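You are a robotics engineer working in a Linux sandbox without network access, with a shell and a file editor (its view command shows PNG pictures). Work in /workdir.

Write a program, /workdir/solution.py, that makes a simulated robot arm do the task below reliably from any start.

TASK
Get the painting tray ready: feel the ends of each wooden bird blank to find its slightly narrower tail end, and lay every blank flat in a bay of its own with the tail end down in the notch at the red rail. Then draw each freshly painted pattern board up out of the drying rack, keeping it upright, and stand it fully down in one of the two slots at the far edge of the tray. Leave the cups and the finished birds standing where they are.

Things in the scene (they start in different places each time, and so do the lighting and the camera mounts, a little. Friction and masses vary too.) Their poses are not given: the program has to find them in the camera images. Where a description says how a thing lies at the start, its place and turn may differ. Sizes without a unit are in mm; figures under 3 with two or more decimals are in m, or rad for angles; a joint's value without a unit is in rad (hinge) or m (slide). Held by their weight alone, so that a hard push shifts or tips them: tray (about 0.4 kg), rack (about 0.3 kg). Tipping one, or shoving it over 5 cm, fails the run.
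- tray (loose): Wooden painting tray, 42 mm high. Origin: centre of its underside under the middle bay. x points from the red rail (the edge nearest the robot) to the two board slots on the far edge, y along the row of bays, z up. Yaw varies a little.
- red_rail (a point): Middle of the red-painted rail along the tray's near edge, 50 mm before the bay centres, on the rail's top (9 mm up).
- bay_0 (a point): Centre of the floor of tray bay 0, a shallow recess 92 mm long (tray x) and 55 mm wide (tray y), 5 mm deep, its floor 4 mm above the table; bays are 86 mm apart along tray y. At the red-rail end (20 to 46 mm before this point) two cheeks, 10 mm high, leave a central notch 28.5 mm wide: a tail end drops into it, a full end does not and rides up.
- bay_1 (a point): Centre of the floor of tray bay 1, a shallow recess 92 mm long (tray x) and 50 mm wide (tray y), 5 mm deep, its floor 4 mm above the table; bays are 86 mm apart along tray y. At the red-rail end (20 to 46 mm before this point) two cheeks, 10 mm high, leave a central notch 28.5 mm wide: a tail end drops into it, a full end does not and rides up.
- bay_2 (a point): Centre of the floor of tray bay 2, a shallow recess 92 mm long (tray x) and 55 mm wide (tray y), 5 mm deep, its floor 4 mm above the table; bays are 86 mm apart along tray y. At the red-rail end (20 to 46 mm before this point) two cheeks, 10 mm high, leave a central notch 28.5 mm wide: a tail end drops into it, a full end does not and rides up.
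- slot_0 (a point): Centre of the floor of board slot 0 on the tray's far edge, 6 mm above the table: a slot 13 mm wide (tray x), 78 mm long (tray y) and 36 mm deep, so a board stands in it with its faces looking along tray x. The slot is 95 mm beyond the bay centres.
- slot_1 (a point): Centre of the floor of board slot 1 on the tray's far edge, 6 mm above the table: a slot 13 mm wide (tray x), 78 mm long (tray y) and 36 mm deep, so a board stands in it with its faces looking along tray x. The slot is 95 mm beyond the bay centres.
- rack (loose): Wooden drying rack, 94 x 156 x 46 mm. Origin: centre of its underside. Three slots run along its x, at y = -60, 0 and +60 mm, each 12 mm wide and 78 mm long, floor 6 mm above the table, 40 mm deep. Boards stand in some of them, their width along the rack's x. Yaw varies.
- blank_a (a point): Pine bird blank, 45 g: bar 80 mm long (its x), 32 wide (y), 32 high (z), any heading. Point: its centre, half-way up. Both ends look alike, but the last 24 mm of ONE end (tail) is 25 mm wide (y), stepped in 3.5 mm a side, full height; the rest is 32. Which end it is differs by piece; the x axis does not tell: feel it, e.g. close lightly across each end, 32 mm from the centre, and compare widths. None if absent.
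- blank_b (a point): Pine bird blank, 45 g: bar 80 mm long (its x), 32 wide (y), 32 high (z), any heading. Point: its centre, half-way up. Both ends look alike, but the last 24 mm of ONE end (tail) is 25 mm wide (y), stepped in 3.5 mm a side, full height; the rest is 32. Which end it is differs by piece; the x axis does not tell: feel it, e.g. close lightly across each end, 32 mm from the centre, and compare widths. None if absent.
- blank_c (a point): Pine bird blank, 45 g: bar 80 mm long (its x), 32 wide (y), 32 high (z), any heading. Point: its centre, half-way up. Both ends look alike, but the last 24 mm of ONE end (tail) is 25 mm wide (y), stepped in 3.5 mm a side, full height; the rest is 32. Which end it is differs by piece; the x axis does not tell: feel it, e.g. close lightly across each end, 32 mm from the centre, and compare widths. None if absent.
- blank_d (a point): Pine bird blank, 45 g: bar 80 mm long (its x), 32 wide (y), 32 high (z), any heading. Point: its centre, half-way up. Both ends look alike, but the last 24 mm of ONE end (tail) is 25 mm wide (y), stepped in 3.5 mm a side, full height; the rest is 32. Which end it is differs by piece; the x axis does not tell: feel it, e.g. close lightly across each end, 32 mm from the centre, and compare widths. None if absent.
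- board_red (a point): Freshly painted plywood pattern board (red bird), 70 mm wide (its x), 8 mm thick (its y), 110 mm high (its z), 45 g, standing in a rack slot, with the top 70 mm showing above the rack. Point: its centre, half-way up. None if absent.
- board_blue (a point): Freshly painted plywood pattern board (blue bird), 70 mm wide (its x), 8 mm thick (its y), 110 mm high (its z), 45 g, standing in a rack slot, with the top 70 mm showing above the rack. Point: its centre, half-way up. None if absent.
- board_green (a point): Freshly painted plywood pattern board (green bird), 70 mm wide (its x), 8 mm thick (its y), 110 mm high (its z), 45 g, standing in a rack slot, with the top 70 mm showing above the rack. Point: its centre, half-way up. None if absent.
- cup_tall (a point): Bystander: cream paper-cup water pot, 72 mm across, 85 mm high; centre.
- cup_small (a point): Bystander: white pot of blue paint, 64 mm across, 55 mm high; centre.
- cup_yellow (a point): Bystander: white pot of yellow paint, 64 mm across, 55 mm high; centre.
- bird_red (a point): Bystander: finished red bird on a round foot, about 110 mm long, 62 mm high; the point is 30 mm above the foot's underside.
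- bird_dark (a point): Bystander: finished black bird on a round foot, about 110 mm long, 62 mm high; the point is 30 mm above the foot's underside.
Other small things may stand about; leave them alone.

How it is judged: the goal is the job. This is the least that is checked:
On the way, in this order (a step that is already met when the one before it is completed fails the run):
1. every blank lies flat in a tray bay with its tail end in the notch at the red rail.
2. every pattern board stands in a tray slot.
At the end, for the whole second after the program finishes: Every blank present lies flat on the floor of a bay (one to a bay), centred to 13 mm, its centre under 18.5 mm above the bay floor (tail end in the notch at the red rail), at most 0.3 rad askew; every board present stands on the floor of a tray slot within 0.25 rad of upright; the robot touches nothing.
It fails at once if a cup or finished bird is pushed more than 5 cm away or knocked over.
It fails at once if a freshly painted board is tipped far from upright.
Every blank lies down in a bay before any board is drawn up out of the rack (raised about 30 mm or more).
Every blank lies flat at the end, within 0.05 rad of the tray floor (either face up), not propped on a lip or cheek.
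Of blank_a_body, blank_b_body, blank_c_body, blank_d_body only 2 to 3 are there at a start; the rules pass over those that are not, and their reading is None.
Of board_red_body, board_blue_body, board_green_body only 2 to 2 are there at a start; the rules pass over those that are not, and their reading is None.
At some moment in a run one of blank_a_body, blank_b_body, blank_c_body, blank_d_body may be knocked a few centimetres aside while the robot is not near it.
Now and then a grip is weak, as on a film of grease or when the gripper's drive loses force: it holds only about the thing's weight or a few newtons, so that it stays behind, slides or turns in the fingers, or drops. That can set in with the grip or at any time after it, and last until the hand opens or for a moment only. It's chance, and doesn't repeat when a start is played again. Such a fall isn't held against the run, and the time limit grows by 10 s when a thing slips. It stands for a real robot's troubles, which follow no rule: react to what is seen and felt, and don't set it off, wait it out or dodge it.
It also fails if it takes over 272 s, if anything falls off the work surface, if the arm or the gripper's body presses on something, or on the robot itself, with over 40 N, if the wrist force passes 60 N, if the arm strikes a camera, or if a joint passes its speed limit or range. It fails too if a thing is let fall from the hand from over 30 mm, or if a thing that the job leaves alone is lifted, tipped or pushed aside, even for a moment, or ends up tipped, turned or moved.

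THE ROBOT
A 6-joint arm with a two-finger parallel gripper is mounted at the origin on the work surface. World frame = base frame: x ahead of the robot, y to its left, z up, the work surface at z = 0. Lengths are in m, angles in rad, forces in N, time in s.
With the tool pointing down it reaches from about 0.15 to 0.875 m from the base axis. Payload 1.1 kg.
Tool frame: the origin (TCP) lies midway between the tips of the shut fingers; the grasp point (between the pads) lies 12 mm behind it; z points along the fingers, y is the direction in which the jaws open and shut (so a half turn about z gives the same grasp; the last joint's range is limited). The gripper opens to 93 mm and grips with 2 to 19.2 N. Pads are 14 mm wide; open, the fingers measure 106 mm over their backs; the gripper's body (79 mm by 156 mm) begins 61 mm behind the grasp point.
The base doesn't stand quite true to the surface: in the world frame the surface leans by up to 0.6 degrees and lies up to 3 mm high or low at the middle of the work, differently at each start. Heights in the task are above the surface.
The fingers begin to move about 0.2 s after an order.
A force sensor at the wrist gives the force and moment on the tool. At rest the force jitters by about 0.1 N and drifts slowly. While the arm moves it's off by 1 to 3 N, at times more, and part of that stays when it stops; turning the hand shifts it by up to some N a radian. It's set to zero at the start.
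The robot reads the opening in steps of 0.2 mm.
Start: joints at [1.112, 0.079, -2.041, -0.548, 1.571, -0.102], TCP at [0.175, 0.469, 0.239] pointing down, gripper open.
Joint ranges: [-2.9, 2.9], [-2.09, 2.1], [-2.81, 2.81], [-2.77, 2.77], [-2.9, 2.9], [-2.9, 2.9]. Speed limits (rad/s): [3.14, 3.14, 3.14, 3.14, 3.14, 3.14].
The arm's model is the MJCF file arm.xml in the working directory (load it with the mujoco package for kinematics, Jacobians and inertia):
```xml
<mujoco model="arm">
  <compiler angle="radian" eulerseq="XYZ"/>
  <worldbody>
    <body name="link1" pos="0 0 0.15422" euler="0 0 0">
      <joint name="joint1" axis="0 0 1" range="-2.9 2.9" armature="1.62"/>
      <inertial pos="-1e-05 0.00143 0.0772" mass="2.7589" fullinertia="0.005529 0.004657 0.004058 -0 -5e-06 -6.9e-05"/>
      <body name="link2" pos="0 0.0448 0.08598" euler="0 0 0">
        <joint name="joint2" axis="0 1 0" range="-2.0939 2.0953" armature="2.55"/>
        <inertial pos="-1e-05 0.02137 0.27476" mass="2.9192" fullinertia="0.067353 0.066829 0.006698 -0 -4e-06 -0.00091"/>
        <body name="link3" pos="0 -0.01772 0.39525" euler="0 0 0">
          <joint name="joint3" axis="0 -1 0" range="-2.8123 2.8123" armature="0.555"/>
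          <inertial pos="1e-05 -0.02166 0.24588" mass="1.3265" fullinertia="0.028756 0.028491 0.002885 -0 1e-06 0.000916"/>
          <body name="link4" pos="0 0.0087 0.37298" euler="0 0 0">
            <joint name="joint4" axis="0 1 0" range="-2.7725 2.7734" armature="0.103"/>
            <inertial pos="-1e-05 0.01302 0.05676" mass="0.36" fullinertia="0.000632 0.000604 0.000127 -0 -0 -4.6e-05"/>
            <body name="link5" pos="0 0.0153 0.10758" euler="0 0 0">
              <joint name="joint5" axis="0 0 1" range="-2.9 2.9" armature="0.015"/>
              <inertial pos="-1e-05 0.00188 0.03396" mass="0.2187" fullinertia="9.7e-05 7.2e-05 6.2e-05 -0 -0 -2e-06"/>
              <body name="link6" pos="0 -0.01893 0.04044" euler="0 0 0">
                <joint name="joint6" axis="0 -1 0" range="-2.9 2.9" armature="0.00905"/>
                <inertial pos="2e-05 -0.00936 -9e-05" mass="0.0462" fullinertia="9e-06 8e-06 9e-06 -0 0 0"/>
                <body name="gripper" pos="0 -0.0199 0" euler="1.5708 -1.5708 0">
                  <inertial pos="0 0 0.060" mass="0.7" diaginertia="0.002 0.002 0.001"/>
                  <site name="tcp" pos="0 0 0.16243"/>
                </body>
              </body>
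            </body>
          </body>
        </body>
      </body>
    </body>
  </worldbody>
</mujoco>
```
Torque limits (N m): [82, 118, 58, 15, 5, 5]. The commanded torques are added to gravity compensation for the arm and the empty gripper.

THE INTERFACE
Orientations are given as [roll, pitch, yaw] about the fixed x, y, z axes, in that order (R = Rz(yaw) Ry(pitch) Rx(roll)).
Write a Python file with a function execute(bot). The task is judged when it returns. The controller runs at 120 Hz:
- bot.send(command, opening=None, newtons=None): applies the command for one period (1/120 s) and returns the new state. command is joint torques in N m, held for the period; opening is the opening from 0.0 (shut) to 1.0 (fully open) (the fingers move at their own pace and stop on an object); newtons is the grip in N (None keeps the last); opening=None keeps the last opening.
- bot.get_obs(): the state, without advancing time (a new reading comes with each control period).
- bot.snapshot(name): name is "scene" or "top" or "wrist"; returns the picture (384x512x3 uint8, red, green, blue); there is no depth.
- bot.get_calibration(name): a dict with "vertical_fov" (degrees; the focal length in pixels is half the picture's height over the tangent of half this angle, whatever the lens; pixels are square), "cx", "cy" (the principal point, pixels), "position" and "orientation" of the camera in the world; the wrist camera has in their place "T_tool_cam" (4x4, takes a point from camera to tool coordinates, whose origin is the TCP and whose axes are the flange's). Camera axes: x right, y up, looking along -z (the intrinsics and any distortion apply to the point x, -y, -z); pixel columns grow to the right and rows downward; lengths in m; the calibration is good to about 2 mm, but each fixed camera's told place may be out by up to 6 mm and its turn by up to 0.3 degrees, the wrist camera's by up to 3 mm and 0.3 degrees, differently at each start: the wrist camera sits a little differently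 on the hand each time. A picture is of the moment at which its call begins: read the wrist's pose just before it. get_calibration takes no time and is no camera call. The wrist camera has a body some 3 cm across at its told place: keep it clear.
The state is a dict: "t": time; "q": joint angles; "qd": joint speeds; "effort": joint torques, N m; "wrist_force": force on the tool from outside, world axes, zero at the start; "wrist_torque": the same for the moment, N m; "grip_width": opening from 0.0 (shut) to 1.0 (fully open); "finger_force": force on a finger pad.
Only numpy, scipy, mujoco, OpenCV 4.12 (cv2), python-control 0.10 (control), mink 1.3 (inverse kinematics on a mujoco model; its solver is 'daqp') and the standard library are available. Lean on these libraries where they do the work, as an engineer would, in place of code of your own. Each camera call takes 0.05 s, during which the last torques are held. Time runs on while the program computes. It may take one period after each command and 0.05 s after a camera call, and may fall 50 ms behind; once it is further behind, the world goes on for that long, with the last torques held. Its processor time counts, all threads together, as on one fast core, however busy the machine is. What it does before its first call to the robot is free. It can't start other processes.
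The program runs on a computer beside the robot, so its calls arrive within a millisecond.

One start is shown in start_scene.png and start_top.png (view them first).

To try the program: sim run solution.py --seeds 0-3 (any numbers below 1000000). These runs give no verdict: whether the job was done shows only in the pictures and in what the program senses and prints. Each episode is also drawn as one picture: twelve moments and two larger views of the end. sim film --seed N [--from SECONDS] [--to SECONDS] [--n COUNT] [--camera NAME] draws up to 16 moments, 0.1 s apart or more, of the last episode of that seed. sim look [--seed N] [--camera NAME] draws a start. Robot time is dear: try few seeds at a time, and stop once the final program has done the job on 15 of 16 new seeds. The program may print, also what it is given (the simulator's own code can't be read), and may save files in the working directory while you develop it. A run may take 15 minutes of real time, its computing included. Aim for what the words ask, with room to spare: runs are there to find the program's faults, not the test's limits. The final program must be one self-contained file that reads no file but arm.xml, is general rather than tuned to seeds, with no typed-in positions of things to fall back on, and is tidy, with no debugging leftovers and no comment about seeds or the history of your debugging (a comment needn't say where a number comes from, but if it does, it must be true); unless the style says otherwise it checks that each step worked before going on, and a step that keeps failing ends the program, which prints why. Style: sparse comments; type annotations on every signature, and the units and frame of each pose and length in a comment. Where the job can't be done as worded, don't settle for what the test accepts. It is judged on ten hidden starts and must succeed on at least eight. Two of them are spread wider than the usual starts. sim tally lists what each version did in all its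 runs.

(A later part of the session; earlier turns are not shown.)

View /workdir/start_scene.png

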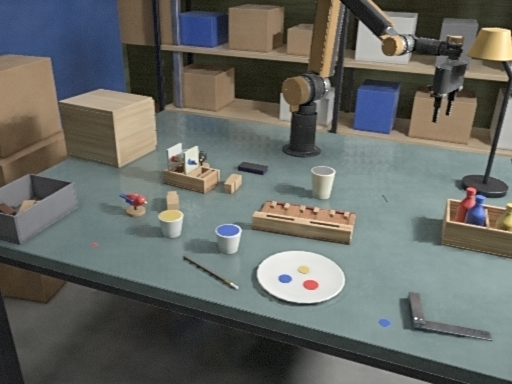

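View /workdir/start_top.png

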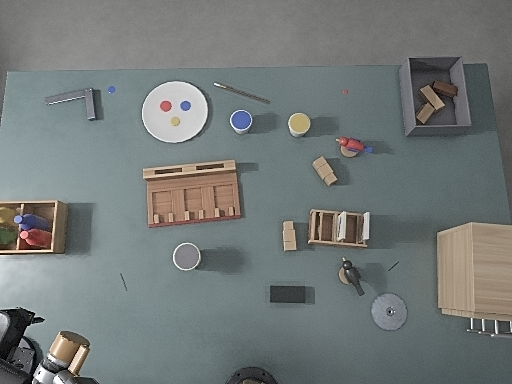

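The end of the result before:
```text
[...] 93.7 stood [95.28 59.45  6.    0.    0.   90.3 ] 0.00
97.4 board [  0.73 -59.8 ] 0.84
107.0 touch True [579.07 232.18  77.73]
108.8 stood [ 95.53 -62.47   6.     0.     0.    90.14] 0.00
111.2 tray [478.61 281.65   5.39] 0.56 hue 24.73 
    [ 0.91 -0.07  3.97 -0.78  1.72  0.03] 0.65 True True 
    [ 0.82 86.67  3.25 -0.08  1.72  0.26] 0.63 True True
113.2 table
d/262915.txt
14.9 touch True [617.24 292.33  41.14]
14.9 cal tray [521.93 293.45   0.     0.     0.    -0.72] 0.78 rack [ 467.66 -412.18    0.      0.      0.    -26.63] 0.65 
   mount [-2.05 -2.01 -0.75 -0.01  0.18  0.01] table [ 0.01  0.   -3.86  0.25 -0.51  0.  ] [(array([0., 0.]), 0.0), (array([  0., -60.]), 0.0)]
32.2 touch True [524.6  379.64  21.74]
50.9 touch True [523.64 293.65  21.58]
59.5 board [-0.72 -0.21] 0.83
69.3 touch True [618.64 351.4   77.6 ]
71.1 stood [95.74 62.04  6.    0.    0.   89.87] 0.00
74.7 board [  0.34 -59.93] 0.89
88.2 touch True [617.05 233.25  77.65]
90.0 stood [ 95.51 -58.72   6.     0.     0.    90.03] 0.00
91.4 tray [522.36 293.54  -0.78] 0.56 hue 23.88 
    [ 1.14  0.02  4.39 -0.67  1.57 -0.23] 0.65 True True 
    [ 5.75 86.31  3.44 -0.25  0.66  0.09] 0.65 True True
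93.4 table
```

```bash
cd /workdir && ls; awk 'length>120' solution.py; cat solution.py
```

```bash
cd /workdir && cat ends.py; sim tally | tail -30
```

```text
arm.xml
col.py
core.py
d
dev.py
ends.py
ident.py
inject_.py
keep115.png
looks
m.png
m2.png
m3.png
off.py
p0.py
p1.py
pics
rect.py
show.py
solution.py
start_scene.png
start_top.png
t1.py
t10.py
t2.py
t3.py
t4.py
t5.py
t6.py
t7.py
t8.py
t9.py
v.py
"""Lay the bird blanks tail-first in the tray's bays, then stand the pattern boards in its slots.

Units: m, rad, N, s. A pose is a 4x4 matrix. Poses and points are in the table frame unless a
comment says otherwise: the robot's base frame, raised and leant so that z = 0 is the work surface.
"""
from __future__ import annotations

from dataclasses import dataclass
from itertools import product
from typing import Any, Callable, Sequence

import cv2
import mink
import mujoco
import numpy as np
from scipy.optimize import least_squares
from scipy.spatial.transform import Rotation

Array = np.ndarray

# Tray frame, m.
BAY_Y = (-0.086, 0.0, 0.086)
BAY_HALF_LENGTH, BAY_HALF_WIDTH = 0.046, (0.0275, 0.025, 0.0275)
BAY_FLOOR = 0.004
SEAT_X = 0.001  # centre of a blank with equal play at its shoulders and its head
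SLOT_X, SLOT_Y = 0.095, (-0.059, 0.059)
SLOT_FLOOR, SLOT_TOP = 0.006, 0.042
TRAY_LOW, TRAY_HIGH = (-0.054, -0.131), (0.1095, 0.131)
# Rack frame, m.
RACK_SLOT_Y = (-0.06, 0.0, 0.06)
RACK_HALF = np.array([0.047, 0.078])
# Sizes, m.
BLANK_LENGTH, BLANK_WIDTH, TAIL_WIDTH = 0.080, 0.032, 0.025
BLANK_SIZE = np.array([BLANK_LENGTH, BLANK_WIDTH])
BOARD_WIDTH, BOARD_THICKNESS, BOARD_HEIGHT = 0.070, 0.008, 0.110
JAW_TRAVEL = 0.093
HAND_HALF = np.array([0.0395, 0.078])  # the gripper's body along tool x and y
# Grasps, m.
BLANK_GRIP_Z = 0.018  # TCP over the blank's underside: keeps the hand above the tall cup
BOARD_GRIP_Z = 0.072  # TCP over the board's lower edge
FEEL_X = 0.029  # from the blank's centre
BLANK_GAP, BOARD_GAP = 0.045, 0.030  # jaw openings
WORK_ROOM, ROLL_ROOM = 0.085, 0.13  # radius of bare table wanted to feel a blank, and to roll one
# Shifts (x, y in the frame of the thing as it should end up) to try when it catches on an edge, m.
BLANK_SHIFTS = ((0.0, 0.002), (0.0, -0.002), (0.003, 0.0), (-0.003, 0.0), (0.0, 0.0))
BOARD_SHIFTS = ((0.0, 0.003), (0.0, -0.003), (0.005, 0.0), (-0.005, 0.0), (0.01, 0.0), (-0.01, 0.0))
# TCP heights over the table, m.
LOW_CARRY_Z, TRAVEL_Z, BOARD_CARRY_Z = 0.075, 0.150, 0.205
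SURVEY_Z = 0.235  # clears the tall furniture that can stand beside the rack
# Forces, N.
FEEL_FORCE, GRIP_FORCE, TOUCH_FORCE, BUMP_FORCE = 3.0, 19.0, 3.5, 9.0

PERIOD = 1 / 120  # s
WRIST_LIMIT = 2.8  # rad, of the last joint
ROLL_PITCH = 0.55  # rad, of the hand each way from straight down
MAX_TRIES = 4
FEWEST_BLANKS = 2


class GiveUp(Exception):
    """The job cannot go on."""


class Setback(Exception):
    """A step did not work; look again and repeat it."""


# ---------------------------------------------------------------- geometry

def pose(x: float = 0.0, y: float = 0.0, z: float = 0.0, roll: float = 0.0, pitch: float = 0.0,
         yaw: float = 0.0) -> Array:
    matrix = np.eye(4)
    matrix[:3, :3] = Rotation.from_euler("xyz", [roll, pitch, yaw]).as_matrix()
    matrix[:3, 3] = x, y, z
    return matrix


def apply(matrix: Array, points: Array | Sequence[float]) -> Array:
    return np.asarray(points) @ matrix[:3, :3].T + matrix[:3, 3]


def relative(frame: Array, other: Array) -> Array:
    """The pose `other` expressed in `frame`."""
    return np.linalg.solve(frame, other)


def heading(matrix: Array) -> float:
    return float(np.arctan2(matrix[1, 0], matrix[0, 0]))


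def wrap(angle: float) -> float:
    return (angle + np.pi) % (2 * np.pi) - np.pi


def levelled(matrix: Array) -> Array:
    return pose(*matrix[:3, 3], yaw=heading(matrix))


def lattice(xs: Array | Sequence[float], ys: Array | Sequence[float], z: float) -> Array:
    """Points (len(xs), len(ys), 3) at height z."""
    x, y = np.meshgrid(xs, ys, indexing="ij")
    return np.stack([x, y, np.full(x.shape, z)], axis=-1)


def outside(frame: Array, low: Sequence[float], high: Sequence[float], points: Array) -> Array:
    """Plan distance (m) of points from a rectangle whose corners are given in `frame`; 0 inside."""
    local = apply(np.linalg.inv(frame), points)[..., :2]
    return np.linalg.norm(local - np.clip(local, low, high), axis=-1)


# ---------------------------------------------------------------- arm

class Arm:
    """Computed-torque control of a downward-pointing hand."""

    COULOMB = np.array([1.37, 2.72, 1.05, 0.28, 0.09, 0.09])  # N m
    VISCOUS = np.array([1.2, 2.7, 0.85, 0.26, 0.19, 0.19])  # N m s/rad
    BANDWIDTH = np.array([28.0, 28.0, 28.0, 32.0, 36.0, 48.0])  # rad/s
    SIDE_OFFSET = 0.051  # m from the first joint's axis to the plane the TCP moves in

    def __init__(self, bot: Any) -> None:
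        self.bot = bot
        self.model = mujoco.MjModel.from_xml_path("arm.xml")
        self.model.opt.gravity[:] = 0.0
        self.data = mujoco.MjData(self.model)
        self.solver = mink.Configuration(self.model)
        self.task = mink.FrameTask("tcp", "site", position_cost=1.0, orientation_cost=1.0)
        self.table = np.eye(4)  # pose of the table frame in the base frame
        self.state = bot.get_obs()
        self.q_ref, self.qd_ref, self.integral = self.state["q"].copy(), np.zeros(6), np.zeros(6)
        self.solver.update(self.q_ref)
        self.force = np.zeros(3)  # smoothed wrist force, base axes
        self.opening, self.newtons = 1.0, GRIP_FORCE
        start = self.tool()
        # The commanded TCP place, hand heading and hand pitch (about the jaws' axis).
        self.place, self.yaw, self.pitch = start[:3, 3], heading(start), 0.0

    def tool_in_base(self) -> Array:
        self.data.qpos[:] = self.state["q"]
        mujoco.mj_kinematics(self.model, self.data)
        matrix = np.eye(4)
        matrix[:3, :3], matrix[:3, 3] = self.data.site_xmat[0].reshape(3, 3), self.data.site_xpos[0]
        return matrix

    def tool(self) -> Array:
        return relative(self.table, self.tool_in_base())

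    def gap(self) -> float:
        """Jaw opening, m."""
        return self.state["grip_width"] * JAW_TRAVEL

    def bearing(self, place: Array) -> float:
        """First joint's angle with the TCP at `place`."""
        return np.arctan2(place[1], place[0]) - np.arcsin(self.SIDE_OFFSET / np.hypot(*place[:2]))

    def twist(self, place: Array, yaw: float) -> float:
        """Last joint's angle for a hand heading."""
        return wrap(self.bearing(place) - yaw)

    def can_face(self, place: Array, yaw: float) -> bool:
        return abs(self.twist(place, yaw)) < WRIST_LIMIT

    def easier(self, place: Array, yaw: float) -> float:
        """Of the two headings that give the same grasp, the one further from the wrist's stops."""
        return min(yaw, yaw + np.pi, key=lambda option: abs(self.twist(place, option)))

    def solve(self, place: Array, yaw: float, pitch: float, steps: int = 2) -> Array:
        self.task.set_target(mink.SE3.from_matrix(self.table @ pose(*place, np.pi, pitch, yaw)))
        for _ in range(steps):
            step = mink.solve_ik(self.solver, [self.task], 1.0, "daqp", damping=1e-8, limits=[])
            self.solver.integrate_inplace(step, 1.0)
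        return self.solver.q

    def send(self, torque: Array) -> None:
        self.state = self.bot.send(torque, self.opening, self.newtons)
        self.force += 0.3 * (self.state["wrist_force"] - self.force)

    def track(self, q_next: Array) -> None:
        qd_next = (q_next - self.q_ref) / PERIOD
        qdd = np.clip((qd_next - self.qd_ref) / PERIOD, -12.0, 12.0)
        spring = self.BANDWIDTH ** 2 * (self.q_ref - self.state["q"])
        damper = 1.6 * self.BANDWIDTH * (self.qd_ref - self.state["qd"])
        self.integral = np.clip(self.integral + 5.0 * PERIOD * spring, -20.0, 20.0)
        self.data.qpos[:], self.data.qvel[:] = self.state["q"], self.state["qd"]
        self.data.qacc[:] = qdd + spring + damper + self.integral
        mujoco.mj_inverse(self.model, self.data)
        friction = 0.9 * self.COULOMB * np.tanh(qd_next / 0.004) + self.VISCOUS * qd_next
        self.q_ref, self.qd_ref = q_next, qd_next
        self.send(self.data.qfrc_inverse + friction)

    def hold(self, seconds: float) -> None:
        for _ in range(round(seconds / PERIOD)):
            self.track(self.q_ref)

    def rest(self) -> None:
        """Settle, then leave the arm on its joint friction so that it stays put while computing."""
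        self.hold(0.15)
        self.integral[:] = 0.0
        self.send(np.zeros(6))

    def move(self, place: Array | Sequence[float], yaw: float | None = None, pitch: float = 0.0,
             speed: float = 0.5, limit: float = np.inf, until: Callable[[], bool] | None = None) -> bool:
        """Move the TCP straight at up to `speed` (m/s). False if stopped by `limit` (N) or `until`."""
        yaw = self.yaw if yaw is None else yaw
        start = np.r_[self.place, self.twist(self.place, self.yaw), self.pitch]
        change = np.r_[place, self.twist(np.asarray(place), yaw), pitch] - start
        if abs(start[3] + change[3]) > WRIST_LIMIT + 0.07:
            raise Setback("the wrist cannot turn that far")
        distance, turn = np.linalg.norm(change[:3]), max(abs(change[3]), 3 * abs(change[4]))
        duration = max(0.3, 1.875 * distance / speed, 1.875 * turn / 2.2, np.sqrt(3.5 * distance))
        offset = self.q_ref - self.solve(self.place, self.yaw, self.pitch, steps=4)
        baseline = self.force.copy()
        for u in np.linspace(0.0, 1.0, round(duration / PERIOD) + 1)[1:]:
            share = u ** 3 * (10 - 15 * u + 6 * u * u)
            now = start + share * change
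            self.place, self.yaw, self.pitch = now[:3], self.bearing(now[:3]) - now[3], now[4]
            self.track(self.solve(self.place, self.yaw, self.pitch) + (1 - share) * offset)
            if np.linalg.norm(self.force - baseline) > limit or (until and until()):
                self.stop()
                return False
        return True

    def move_z(self, z: float, speed: float = 0.5, limit: float = np.inf,
               until: Callable[[], bool] | None = None) -> bool:
        return self.move([*self.place[:2], z], None, self.pitch, speed, limit, until)

    def touch_down(self, lowest: float, speed: float = 0.02) -> bool:
        """Lower the TCP steadily until something pushes back (True) or it reaches z = `lowest`."""
        self.hold(0.1)
        baseline, velocity = self.force[2], 0.0
        while self.place[2] > lowest:
            velocity = min(speed, velocity + 0.3 * PERIOD)
            self.place = self.place - [0.0, 0.0, velocity * PERIOD]
            self.track(self.solve(self.place, self.yaw, self.pitch))
            if self.force[2] - baseline > TOUCH_FORCE:
                self.stop()
                return True
        return False

    def stop(self) -> None:
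        self.place = self.tool()[:3, 3]
        self.q_ref = self.solve(self.place, self.yaw, self.pitch)
        self.qd_ref, self.integral = np.zeros(6), np.zeros(6)

    def travel(self, place: Array | Sequence[float], yaw: float, gap: float = JAW_TRAVEL,
               pitch: float = 0.0) -> None:
        """With an empty hand: rise clear of everything, then cross to `place` while setting the jaws."""
        if self.place[2] < TRAVEL_Z - 0.001:
            self.move_z(TRAVEL_Z)
        self.set_jaws(gap)
        if not self.move(place, yaw, pitch, limit=1.5 * BUMP_FORCE):
            self.move_z(self.place[2] + 0.03)
            raise Setback("the hand ran into something")

    def set_jaws(self, gap: float, newtons: float = GRIP_FORCE) -> None:
        self.opening, self.newtons = gap / JAW_TRAVEL, newtons

    def jaws(self, gap: float, newtons: float = GRIP_FORCE) -> float:
        """Drive the jaws towards `gap` (m), wait until they stand still and return their opening."""
        self.set_jaws(gap, newtons)
        self.hold(0.3)
        for _ in range(20):
            before = self.gap()
            self.hold(0.12)
            if abs(self.gap() - before) < 0.0003:
                break
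        return self.gap()


# ---------------------------------------------------------------- models of the things

PLAIN, PINE, WOOD, RED = range(4)
REDNESS = np.array([0, 1, 1, 2])
PALE_TOP = np.array([1, 1, 0, 0])


class Shape:
    """Boxes (x0, x1, y0, y1, z0, z1 in mm in the thing's frame, finish), sampled along their edges."""

    def __init__(self, boxes: Sequence[Sequence[float]], spacing: float) -> None:
        table = np.array(boxes, dtype=float)
        self.low, self.high = table[:, 0:6:2] / 1000, table[:, 1:6:2] / 1000
        self.finish = table[:, 6].astype(int)
        points, tangents = [], []
        for low, high in zip(self.low, self.high):
            for axis, corner in product(range(3), product((0, 1), repeat=3)):
                if corner[axis] == 0:
                    length = high[axis] - low[axis]
                    count = max(2, round(length / spacing))
                    along = np.outer((np.arange(count) + 0.5) / count * length, np.eye(3)[axis])
                    points.append(np.where(corner, high, low) + along)
                    tangents.append(np.tile(np.eye(3)[axis], (count, 1)))
        self.points, self.tangents = np.vstack(points), np.vstack(tangents)

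    def cast(self, eye: Array, targets: Array) -> tuple[Array, Array, Array]:
        """First hit of each ray: share of the way to its target, redness, and if it is a pale top."""
        rays = (targets - eye + 1e-12)[:, None]
        a, b = (self.low - eye) / rays, (self.high - eye) / rays
        entries = np.minimum(a, b)
        near = entries.max(axis=2)
        near[near > np.maximum(a, b).min(axis=2)] = np.inf
        rows, box = np.arange(len(targets)), near.argmin(axis=1)
        hit, on_top = np.isfinite(near[rows, box]), entries[rows, box].argmax(axis=1) == 2
        finish = self.finish[box]
        return near[rows, box], REDNESS[finish] * hit, PALE_TOP[finish] * hit * on_top

    def edges(self, eye: Array, focal: float) -> tuple[Array, Array, Array]:
        """Edge points that show from `eye`, a point beside each, and the expected steps towards it."""
        rays = self.points - eye
        across = np.cross(self.tangents, rays)
        side_on = np.linalg.norm(across, axis=1) / np.linalg.norm(rays, axis=1)
        across /= focal * side_on[:, None]
        _, red_a, pale_a = self.cast(eye, self.points + across)
        _, red_b, pale_b = self.cast(eye, self.points - across)
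        steps = np.c_[np.sign(red_a - red_b), pale_a - pale_b]
        keep = steps.any(axis=1) & (side_on > 0.3) & (self.cast(eye, self.points)[0] > 0.997)
        return self.points[keep], (self.points + across)[keep], steps[keep]


def tray_shape() -> Shape:
    boxes = [(-54, 109.5, -131, 131, 0, 4, WOOD), (-54, -46, -131, 131, 4, 9, RED),
             (46, 54, -131, 131, 4, 9, WOOD), (80.5, 88.5, -131, 131, 4, 42, PINE),
             (101.5, 109.5, -131, 131, 4, 42, PINE)]
    boxes += [(-46, 46, *y, 4, 9, WOOD) for y in ((-131, -113.5), (-58.5, -25), (25, 58.5), (113.5, 131))]
< truncated lines 358-864 >
            if self.arm.place[2] < enough:
                return landed and not self.lost(width)
        return False

    # ------------------------------------------------------------ blanks

    def lay_blanks(self, expected: int) -> int:
        """Work until a fresh look shows every blank, and at least `expected`, seated. Returns how many."""
        looked_in_vain = False
        for _ in range(4 * MAX_TRIES):
            self.on_tray = self.blanks_on_tray()
            strays = [blank.pose for blank in self.on_tray if not self.is_seated(blank)]
            seated = len(self.on_tray) - len(strays)
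            guesses = strays + self.blanks_on_table()
            target = next(filter(None, map(self.inspect, guesses)), None)
            if target is not None:
                if not self.touches_tray(target[0].pose):
                    expected = max(expected, seated + 1)
                try:
                    self.work_on_blank(*target)
                except Setback as setback:
                    self.report(f"laying a blank: {setback}")
            elif seated >= expected and (looked_in_vain or not guesses):
                return seated
            looked_in_vain = target is None
        raise GiveUp(f"only {seated} of {expected} blanks could be found and seated")

    def work_on_blank(self, blank: Thing, view: View) -> None:
        """Feel a blank and lay it, or else bring it into a position from which that can be done."""
        frame = levelled(blank.pose)
        stations = [frame @ pose(x=x) for x in (-FEEL_X, 0.0, FEEL_X)]
        crowding = max(self.crowding(view, blank, station, BLANK_GAP) for station in stations)
        cramped = crowding > 0.1 or self.back_off(view, blank).any()
        if cramped or self.touches_tray(frame) or not self.arm.can_face(blank.place, heading(frame)):
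            return self.move_into_open(blank, view)
        self.reach_for(stations[0], BLANK_GAP)
        widths = [self.feel(station) for station in (stations[0], stations[2])]
        self.report(f"a blank's ends feel {1000 * widths[0]:.1f} and {1000 * widths[1]:.1f} mm wide")
        if blank.shape is BLANK_ON_SIDE and abs(min(widths) - BLANK_WIDTH) < 0.003:
            return self.roll_over(blank, view)
        if abs(min(widths) - TAIL_WIDTH) > 0.003 or abs(max(widths) - BLANK_WIDTH) > 0.003:
            raise Setback("the ends do not feel like a tail and a head")
        if widths[0] > widths[1]:
            frame = frame @ pose(yaw=np.pi)
            if not self.arm.can_face(blank.place, heading(frame)):
                return self.move_into_open(blank, view)
            self.reach_for(frame, BLANK_GAP)
        self.slide_to(frame)
        self.grip(BLANK_WIDTH)
        self.seat_blank()

    def obstacles(self, view: View, blank: Thing) -> Array:
        """Picture mask of what may be in the way. On a spot chosen for being bare, white is glare."""
        return view.obstacles() * ~(self.in_open(blank) & (view.light > 1.1) & (view.warmth < 0.14))

    def crowding(self, view: View, blank: Thing, grasp: Array, gap: float) -> float:
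        """0 if a grasp is free, to 1 as the fingers' room fills, to 2 as the hand comes to hit a board."""
        clearance = min(outside(grasp, -HAND_HALF, HAND_HALF, apply(board.pose, BOARD.points)).min()
                        for board in self.boards)
        if clearance < 0.005:
            return 2.0 - 100 * clearance
        others = [other for other in self.on_tray if np.linalg.norm(other.place[:2] - blank.place[:2]) > 0.015]
        obstacles, shares = self.obstacles(view, blank), []
        for side in (-1, 1):
            ys = side * (gap / 2 + np.linspace(0.001, 0.009, 5))
            points = apply(grasp, lattice(np.linspace(-0.009, 0.009, 7), ys, BLANK_WIDTH))
            taken = self.eyes.read(view, obstacles, points) > 0.5
            taken &= outside(self.tray.pose, TRAY_LOW, (SLOT_X - 0.02, TRAY_HIGH[1]), points) > 0.005
            for other in others:
                taken |= outside(other.pose, -BLANK_SIZE / 2, BLANK_SIZE / 2, points) < 0.002
            shares.append(taken.mean())
        return max(shares)

    def back_off(self, view: View, blank: Thing) -> Array:
        """Level shift (m) that takes a blank on the table clear of anything right beside or over it."""
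        points, half = around(blank.place, 0.1, 0.002, BLANK_WIDTH), BLANK_SIZE / 2
        distance = outside(blank.pose, -half, half, points)
        beside = (self.eyes.read(view, self.obstacles(view, blank), points) > 0.5) & (distance > 0.006)
        near = apply(np.linalg.inv(blank.pose), points[beside & (distance < 0.012)])[:, :2]
        if len(near) < 8 or self.touches_tray(blank.pose):
            return np.zeros(3)
        away = -blank.pose[:3, :2] @ (near - np.clip(near, -half, half)).mean(axis=0)
        away /= max(np.linalg.norm(away), 0.005)
        core = outside(blank.pose, 0.006 - half, half - 0.006, points) == 0
        foreign = points[beside | (core & (self.eyes.read(view, view.wood(), points) < 0.1))]
        return min((step * away for step in np.arange(0.01, 0.056, 0.005)), key=lambda shift: max(
            2, (outside(blank.pose, -half, half, foreign - shift) < 0.01).sum()))

    def slide_to(self, grasp: Array) -> None:
        """Move the open fingers along a blank to the pose `grasp`, keeping their height."""
        if not self.arm.move([*grasp[:2, 3], self.arm.place[2]], speed=0.15, limit=BUMP_FORCE):
            raise Setback("something is in the way of the fingers")

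    def feel(self, station: Array) -> float:
        """Width (m) of the blank at a station."""
        self.slide_to(station)
        width = self.arm.jaws(0.0, FEEL_FORCE)
        self.arm.jaws(BLANK_GAP, FEEL_FORCE)
        return width

    def carry(self, end: Array, width: float) -> None:
        """Carry a blank to above the level pose `end`, low if only the tray and blanks are on the way."""
        start, points = self.arm.place, workspace(0.03)
        way = end[:2, 3] - start[:2]
        route, stretch = pose(*start, yaw=np.arctan2(way[1], way[0])), (np.linalg.norm(way), 0.0)
        corridor = outside(route, (0.0, 0.0), stretch, points) < 0.08
        woody = cv2.dilate(self.top.wood(), np.ones((5, 5))) > 0.5
        standing = np.maximum(self.top.clutter() * ~woody, self.top.light < 0.5)
        tall = self.eyes.read(self.top, standing, points)[corridor] > 0.5
        points = points[corridor]
        low = ((tall & (self.off_tray(points) > 0.01)).sum() < 8 and self.off_rack(points).min() > 0
               and all(outside(route, (0.0, 0.0), stretch, board.place) > 0.1 for board in self.boards))
        z = LOW_CARRY_Z if low else TRAVEL_Z
        self.lift(z, width)
        self.arm.move([*end[:2, 3], z], heading(end), speed=0.45)
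        if self.lost(width):
            raise Setback("it slipped out of the fingers")

    def free_bay(self) -> float:
        """Tray y of the empty bay furthest from the hand, so that later blanks cross no laid one."""
        taken = [relative(self.tray.pose, blank.pose)[1, 3] for blank in self.on_tray]
        hand_y = relative(self.tray.pose, self.arm.tool())[1, 3]
        empty = [y for y in BAY_Y if all(abs(y - other) > 0.045 for other in taken)]
        if not empty:
            self.release(BLANK_WIDTH)
            raise Setback("no bay is free")
        return max(empty, key=lambda y: abs(y - hand_y))

    def seat_blank(self) -> None:
        """Lay the held blank in a bay, shifting it a little if it meets a cheek or lip."""
        bay_y, z = self.free_bay(), BAY_FLOOR + BLANK_GRIP_Z
        seat = self.tray.pose @ pose(SEAT_X, bay_y, BAY_FLOOR)
        self.felt_bays.discard(bay_y)
        self.carry(seat, BLANK_WIDTH)
        self.arm.move_z(z + 0.016, speed=0.2, limit=BUMP_FORCE, until=lambda: self.lost(BLANK_WIDTH))
        if self.lower_into(seat, BLANK_SHIFTS, z, z + 0.0025, BLANK_WIDTH):
            self.felt_bays.add(bay_y)
        self.release(BLANK_WIDTH)

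    def in_open(self, blank: Thing) -> bool:
        return any(np.linalg.norm(spot[:2] - blank.place[:2]) < 0.015 for spot in self.open_spots)

    def open_spot(self, blank: Thing) -> Array:
        """The nearest place with enough bare table round it to work on the blank, or the next best."""
        radius = WORK_ROOM if blank.shape is BLANK else ROLL_ROOM
        points = workspace(0.02)
        taken = self.eyes.read(self.top, self.top.clutter(), points) > 0.5
        taken &= outside(blank.pose, -BLANK_SIZE / 2, BLANK_SIZE / 2, points) > 0.018
        taken = cv2.morphologyEx(np.uint8(taken), cv2.MORPH_OPEN, np.ones((2, 2)))
        taken |= self.eyes.read(self.top, self.top.light, points) < 0.55
        room = cv2.distanceTransform(1 - taken, cv2.DIST_L2, 5) * (points[1, 0, 0] - points[0, 0, 0])
        room = np.minimum.reduce([room, self.off_rack(points) - 0.04, self.off_tray(points)])
        cost = np.linalg.norm(points[..., :2] - blank.place[:2], axis=-1) - 10 * np.minimum(room, radius)
        reach = np.hypot(points[..., 0], points[..., 1])
        cost[(reach < 0.3) | (reach > 0.72) | ~self.in_work_area(points, 0.3)] = np.inf
        return points[np.unravel_index(cost.argmin(), cost.shape)]

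    def move_into_open(self, blank: Thing, view: View) -> None:
        """Put a hemmed-in or awkwardly turned blank down in the open, side-on to the robot."""
        frame = levelled(blank.pose)
        tail_width = TAIL_WIDTH if blank.shape is BLANK else BLANK_WIDTH
        # Each option: grasp pose, jaw opening, width between the pads, and a cost for being off centre.
        options = [(frame @ pose(x=x), BLANK_GAP, BLANK_WIDTH, abs(x)) for x in (0.0, 0.014, -0.012, FEEL_X)]
        options += [(frame @ pose(x=-FEEL_X), BLANK_GAP, tail_width, FEEL_X),
                    (frame @ pose(yaw=np.pi / 2), JAW_TRAVEL, BLANK_LENGTH, 0.02)]
        grasp, gap, width, _ = min(options, key=lambda o: self.crowding(view, blank, o[0], o[1]) + o[3])
        if self.crowding(view, blank, grasp, gap) >= 2.0:
            raise Setback("a board leaves no room for the hand")
        self.report("moving a blank into the open")
        grasp = pose(*grasp[:3, 3], yaw=self.arm.easier(grasp[:3, 3], heading(grasp)))
        spot, away = self.open_spot(blank), self.back_off(view, blank)
        ends = [pose(*spot[:2], yaw=self.arm.bearing(spot) + turn) @ relative(frame, grasp)
                for turn in (np.pi / 2, -np.pi / 2)]
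        end = min(ends, key=lambda option: abs(self.arm.twist(option[:3, 3], heading(option))))
        self.reach_for(grasp, gap)
        self.grip(width)
        if away.any():  # a cup's wall or a bird's tail may overhang it
            self.arm.move(self.arm.place + away + [0.0, 0.0, 0.001], speed=0.05, limit=BUMP_FORCE)
        self.carry(end, width)
        self.set_down(width)
        self.open_spots.append(spot)

    def set_down(self, width: float) -> None:
        """Lower the held blank, `width` (m) between the pads, to the table and let go."""
        self.arm.move_z(BLANK_GRIP_Z + 0.015, speed=0.2, limit=BUMP_FORCE, until=lambda: self.lost(width))
        if self.lost(width):
            raise Setback("it slipped out of the fingers")
        self.arm.touch_down(BLANK_GRIP_Z - 0.008)
        self.release(width)

    def roll_over(self, blank: Thing, view: View) -> None:
        """Hold a blank that lies on its side by its ends and tip it past its edge onto a flat face."""
        if not self.in_open(blank) and np.linalg.norm(self.open_spot(blank)[:2] - blank.place[:2]) > 0.02:
            return self.move_into_open(blank, view)
        self.report("rolling a blank off its side")
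        grasp = pose(*blank.place[:2], yaw=self.arm.easier(blank.place, heading(blank.pose) + np.pi / 2))
        self.reach_for(grasp @ pose(z=-0.004), JAW_TRAVEL, -ROLL_PITCH)
        self.grip(BLANK_LENGTH)
        self.lift(0.04, BLANK_LENGTH)
        self.arm.move(self.arm.place, pitch=ROLL_PITCH)
        self.set_down(BLANK_LENGTH)

    # ------------------------------------------------------------ boards

    def stand_board(self, board: Thing, slot_y: float) -> None:
        """Take a board from the rack to the slot at tray y = `slot_y` (m)."""
        turn, width = self.grip_board(board)
        slot = self.tray.pose @ pose(SLOT_X, slot_y, SLOT_FLOOR, yaw=np.pi / 2)
        yaw = self.arm.easier(slot[:3, 3], heading(slot) + turn)
        self.lift(BOARD_CARRY_Z, width)
        self.arm.move([*slot[:2, 3], BOARD_CARRY_Z], yaw, speed=0.6)
        floor, rim = SLOT_FLOOR + BOARD_GRIP_Z, SLOT_TOP + BOARD_GRIP_Z
        self.arm.move_z(rim + 0.02, speed=0.25, limit=BUMP_FORCE, until=lambda: self.lost(width))
        landed = self.lower_into(slot, BOARD_SHIFTS, floor, rim - 0.004, width)
        if self.arm.place[2] > rim - 0.004 and not self.lost(width):
            raise GiveUp("a board will not go into its slot")
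        self.release(width + 0.01)
        seen = Thing(BOARD, slot, (0.002, 0.008, 0.0, 0.0, 0.0, 0.04))
        self.eyes.fit([(self.eyes.look_down(slot[:3, 3], yaw, TRAVEL_Z + 0.01), seen)], (14, 7, 3, 2))
        if seen.support < (0.2 if landed else 0.4):
            raise Setback("the board is not seen standing in its slot")
        board.pose = seen.pose

    def grip_board(self, board: Thing) -> tuple[float, float]:
        """Look at a racked board afresh and grip its faces, or its edges if the hand has no room.

        Returns the hand's heading from the board's (rad) and the width between the pads (m).
        """
        slot_y = min(RACK_SLOT_Y, key=lambda y: abs(y - relative(self.rack.pose, board.pose)[1, 3]))
        self.arm.move_z(SURVEY_Z)
        view = self.eyes.look_down(board.place, self.arm.easier(board.place, heading(self.rack.pose)), SURVEY_Z)
        self.eyes.fit([(view, self.rack)], (7, 4, 2))
        seen = self.fit_board(view, slot_y)
        if seen.support < 0.4:
            raise Setback("the board is not seen in the rack")
        x, y = relative(self.rack.pose, seen.pose)[:2, 3]
        place = apply(self.rack.pose, [x, np.clip(y, slot_y - 0.001, slot_y + 0.001), SURVEY_Z])
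        for turn, width, gap in ((0.0, BOARD_THICKNESS, BOARD_GAP + 2 * abs(y - slot_y)),
                                 (np.pi / 2, BOARD_WIDTH, JAW_TRAVEL)):
            self.arm.travel(place, self.arm.easier(place, heading(self.rack.pose) + turn), gap)
            self.arm.hold(0.2)
            if (self.arm.move_z(TRAVEL_Z, speed=0.2, limit=BUMP_FORCE)
                    and self.arm.move_z(SLOT_FLOOR + BOARD_GRIP_Z, speed=0.08, limit=TOUCH_FORCE + 1)):
                self.grip(width)
                return turn, width
            self.arm.move_z(SURVEY_Z)
        raise Setback("something is in the way of the hand")


def execute(bot: Any) -> None:
    try:
        Job(bot).run()
    except (GiveUp, Setback) as reason:
        print(f"Stopped: {reason}")
```

```text
import sys,glob,os;from show import *
ims=[]
for s in sys.argv[1:]:
    f=max(glob.glob(f'pics/film_*_{s}.png'),key=os.path.getmtime);a=cv2.imread(f)[675+60:675+330,600+70:600+520,::-1].copy();cv2.putText(a,s,(5,260),0,.7,(255,255,0),2);ims.append(a)
mont(ims,3,s=1.5)
version 1, p0.py: 1 runs, on seeds 0; peak wrist force 0 N, highest fall 0 mm, largest shift of a thing to be left alone 0 mm
version 2, p1.py: 1 runs, on seeds 0; peak wrist force 4 N, highest fall 0 mm, largest shift of a thing to be left alone 0 mm
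version 3, dev.py: 1 runs, on seeds 0; peak wrist force 5 N, highest fall 79 mm, largest shift of a thing to be left alone 0 mm
version 4, dev.py: 3 runs, on seeds 0-2; peak wrist force 6 N, highest fall 0 mm, largest shift of a thing to be left alone 0 mm
version 5, dev.py: 4 runs, on seeds 1,11-12,43; peak wrist force 6 N, highest fall 0 mm, largest shift of a thing to be left alone 2 mm
version 6, dev.py: 3 runs, on seeds 22,31,40; peak wrist force 14 N, highest fall 0 mm, largest shift of a thing to be left alone 4 mm
version 7, dev.py: 5 runs, on seeds 31,40,115; peak wrist force 49 N, highest fall 0 mm, largest shift of a thing to be left alone 4 mm
version 8, solution.py: 16 runs, on seeds 100-115; peak wrist force 49 N, highest fall 1 mm, largest shift of a thing to be left alone 0 mm
The program as it stands hasn't run.
```

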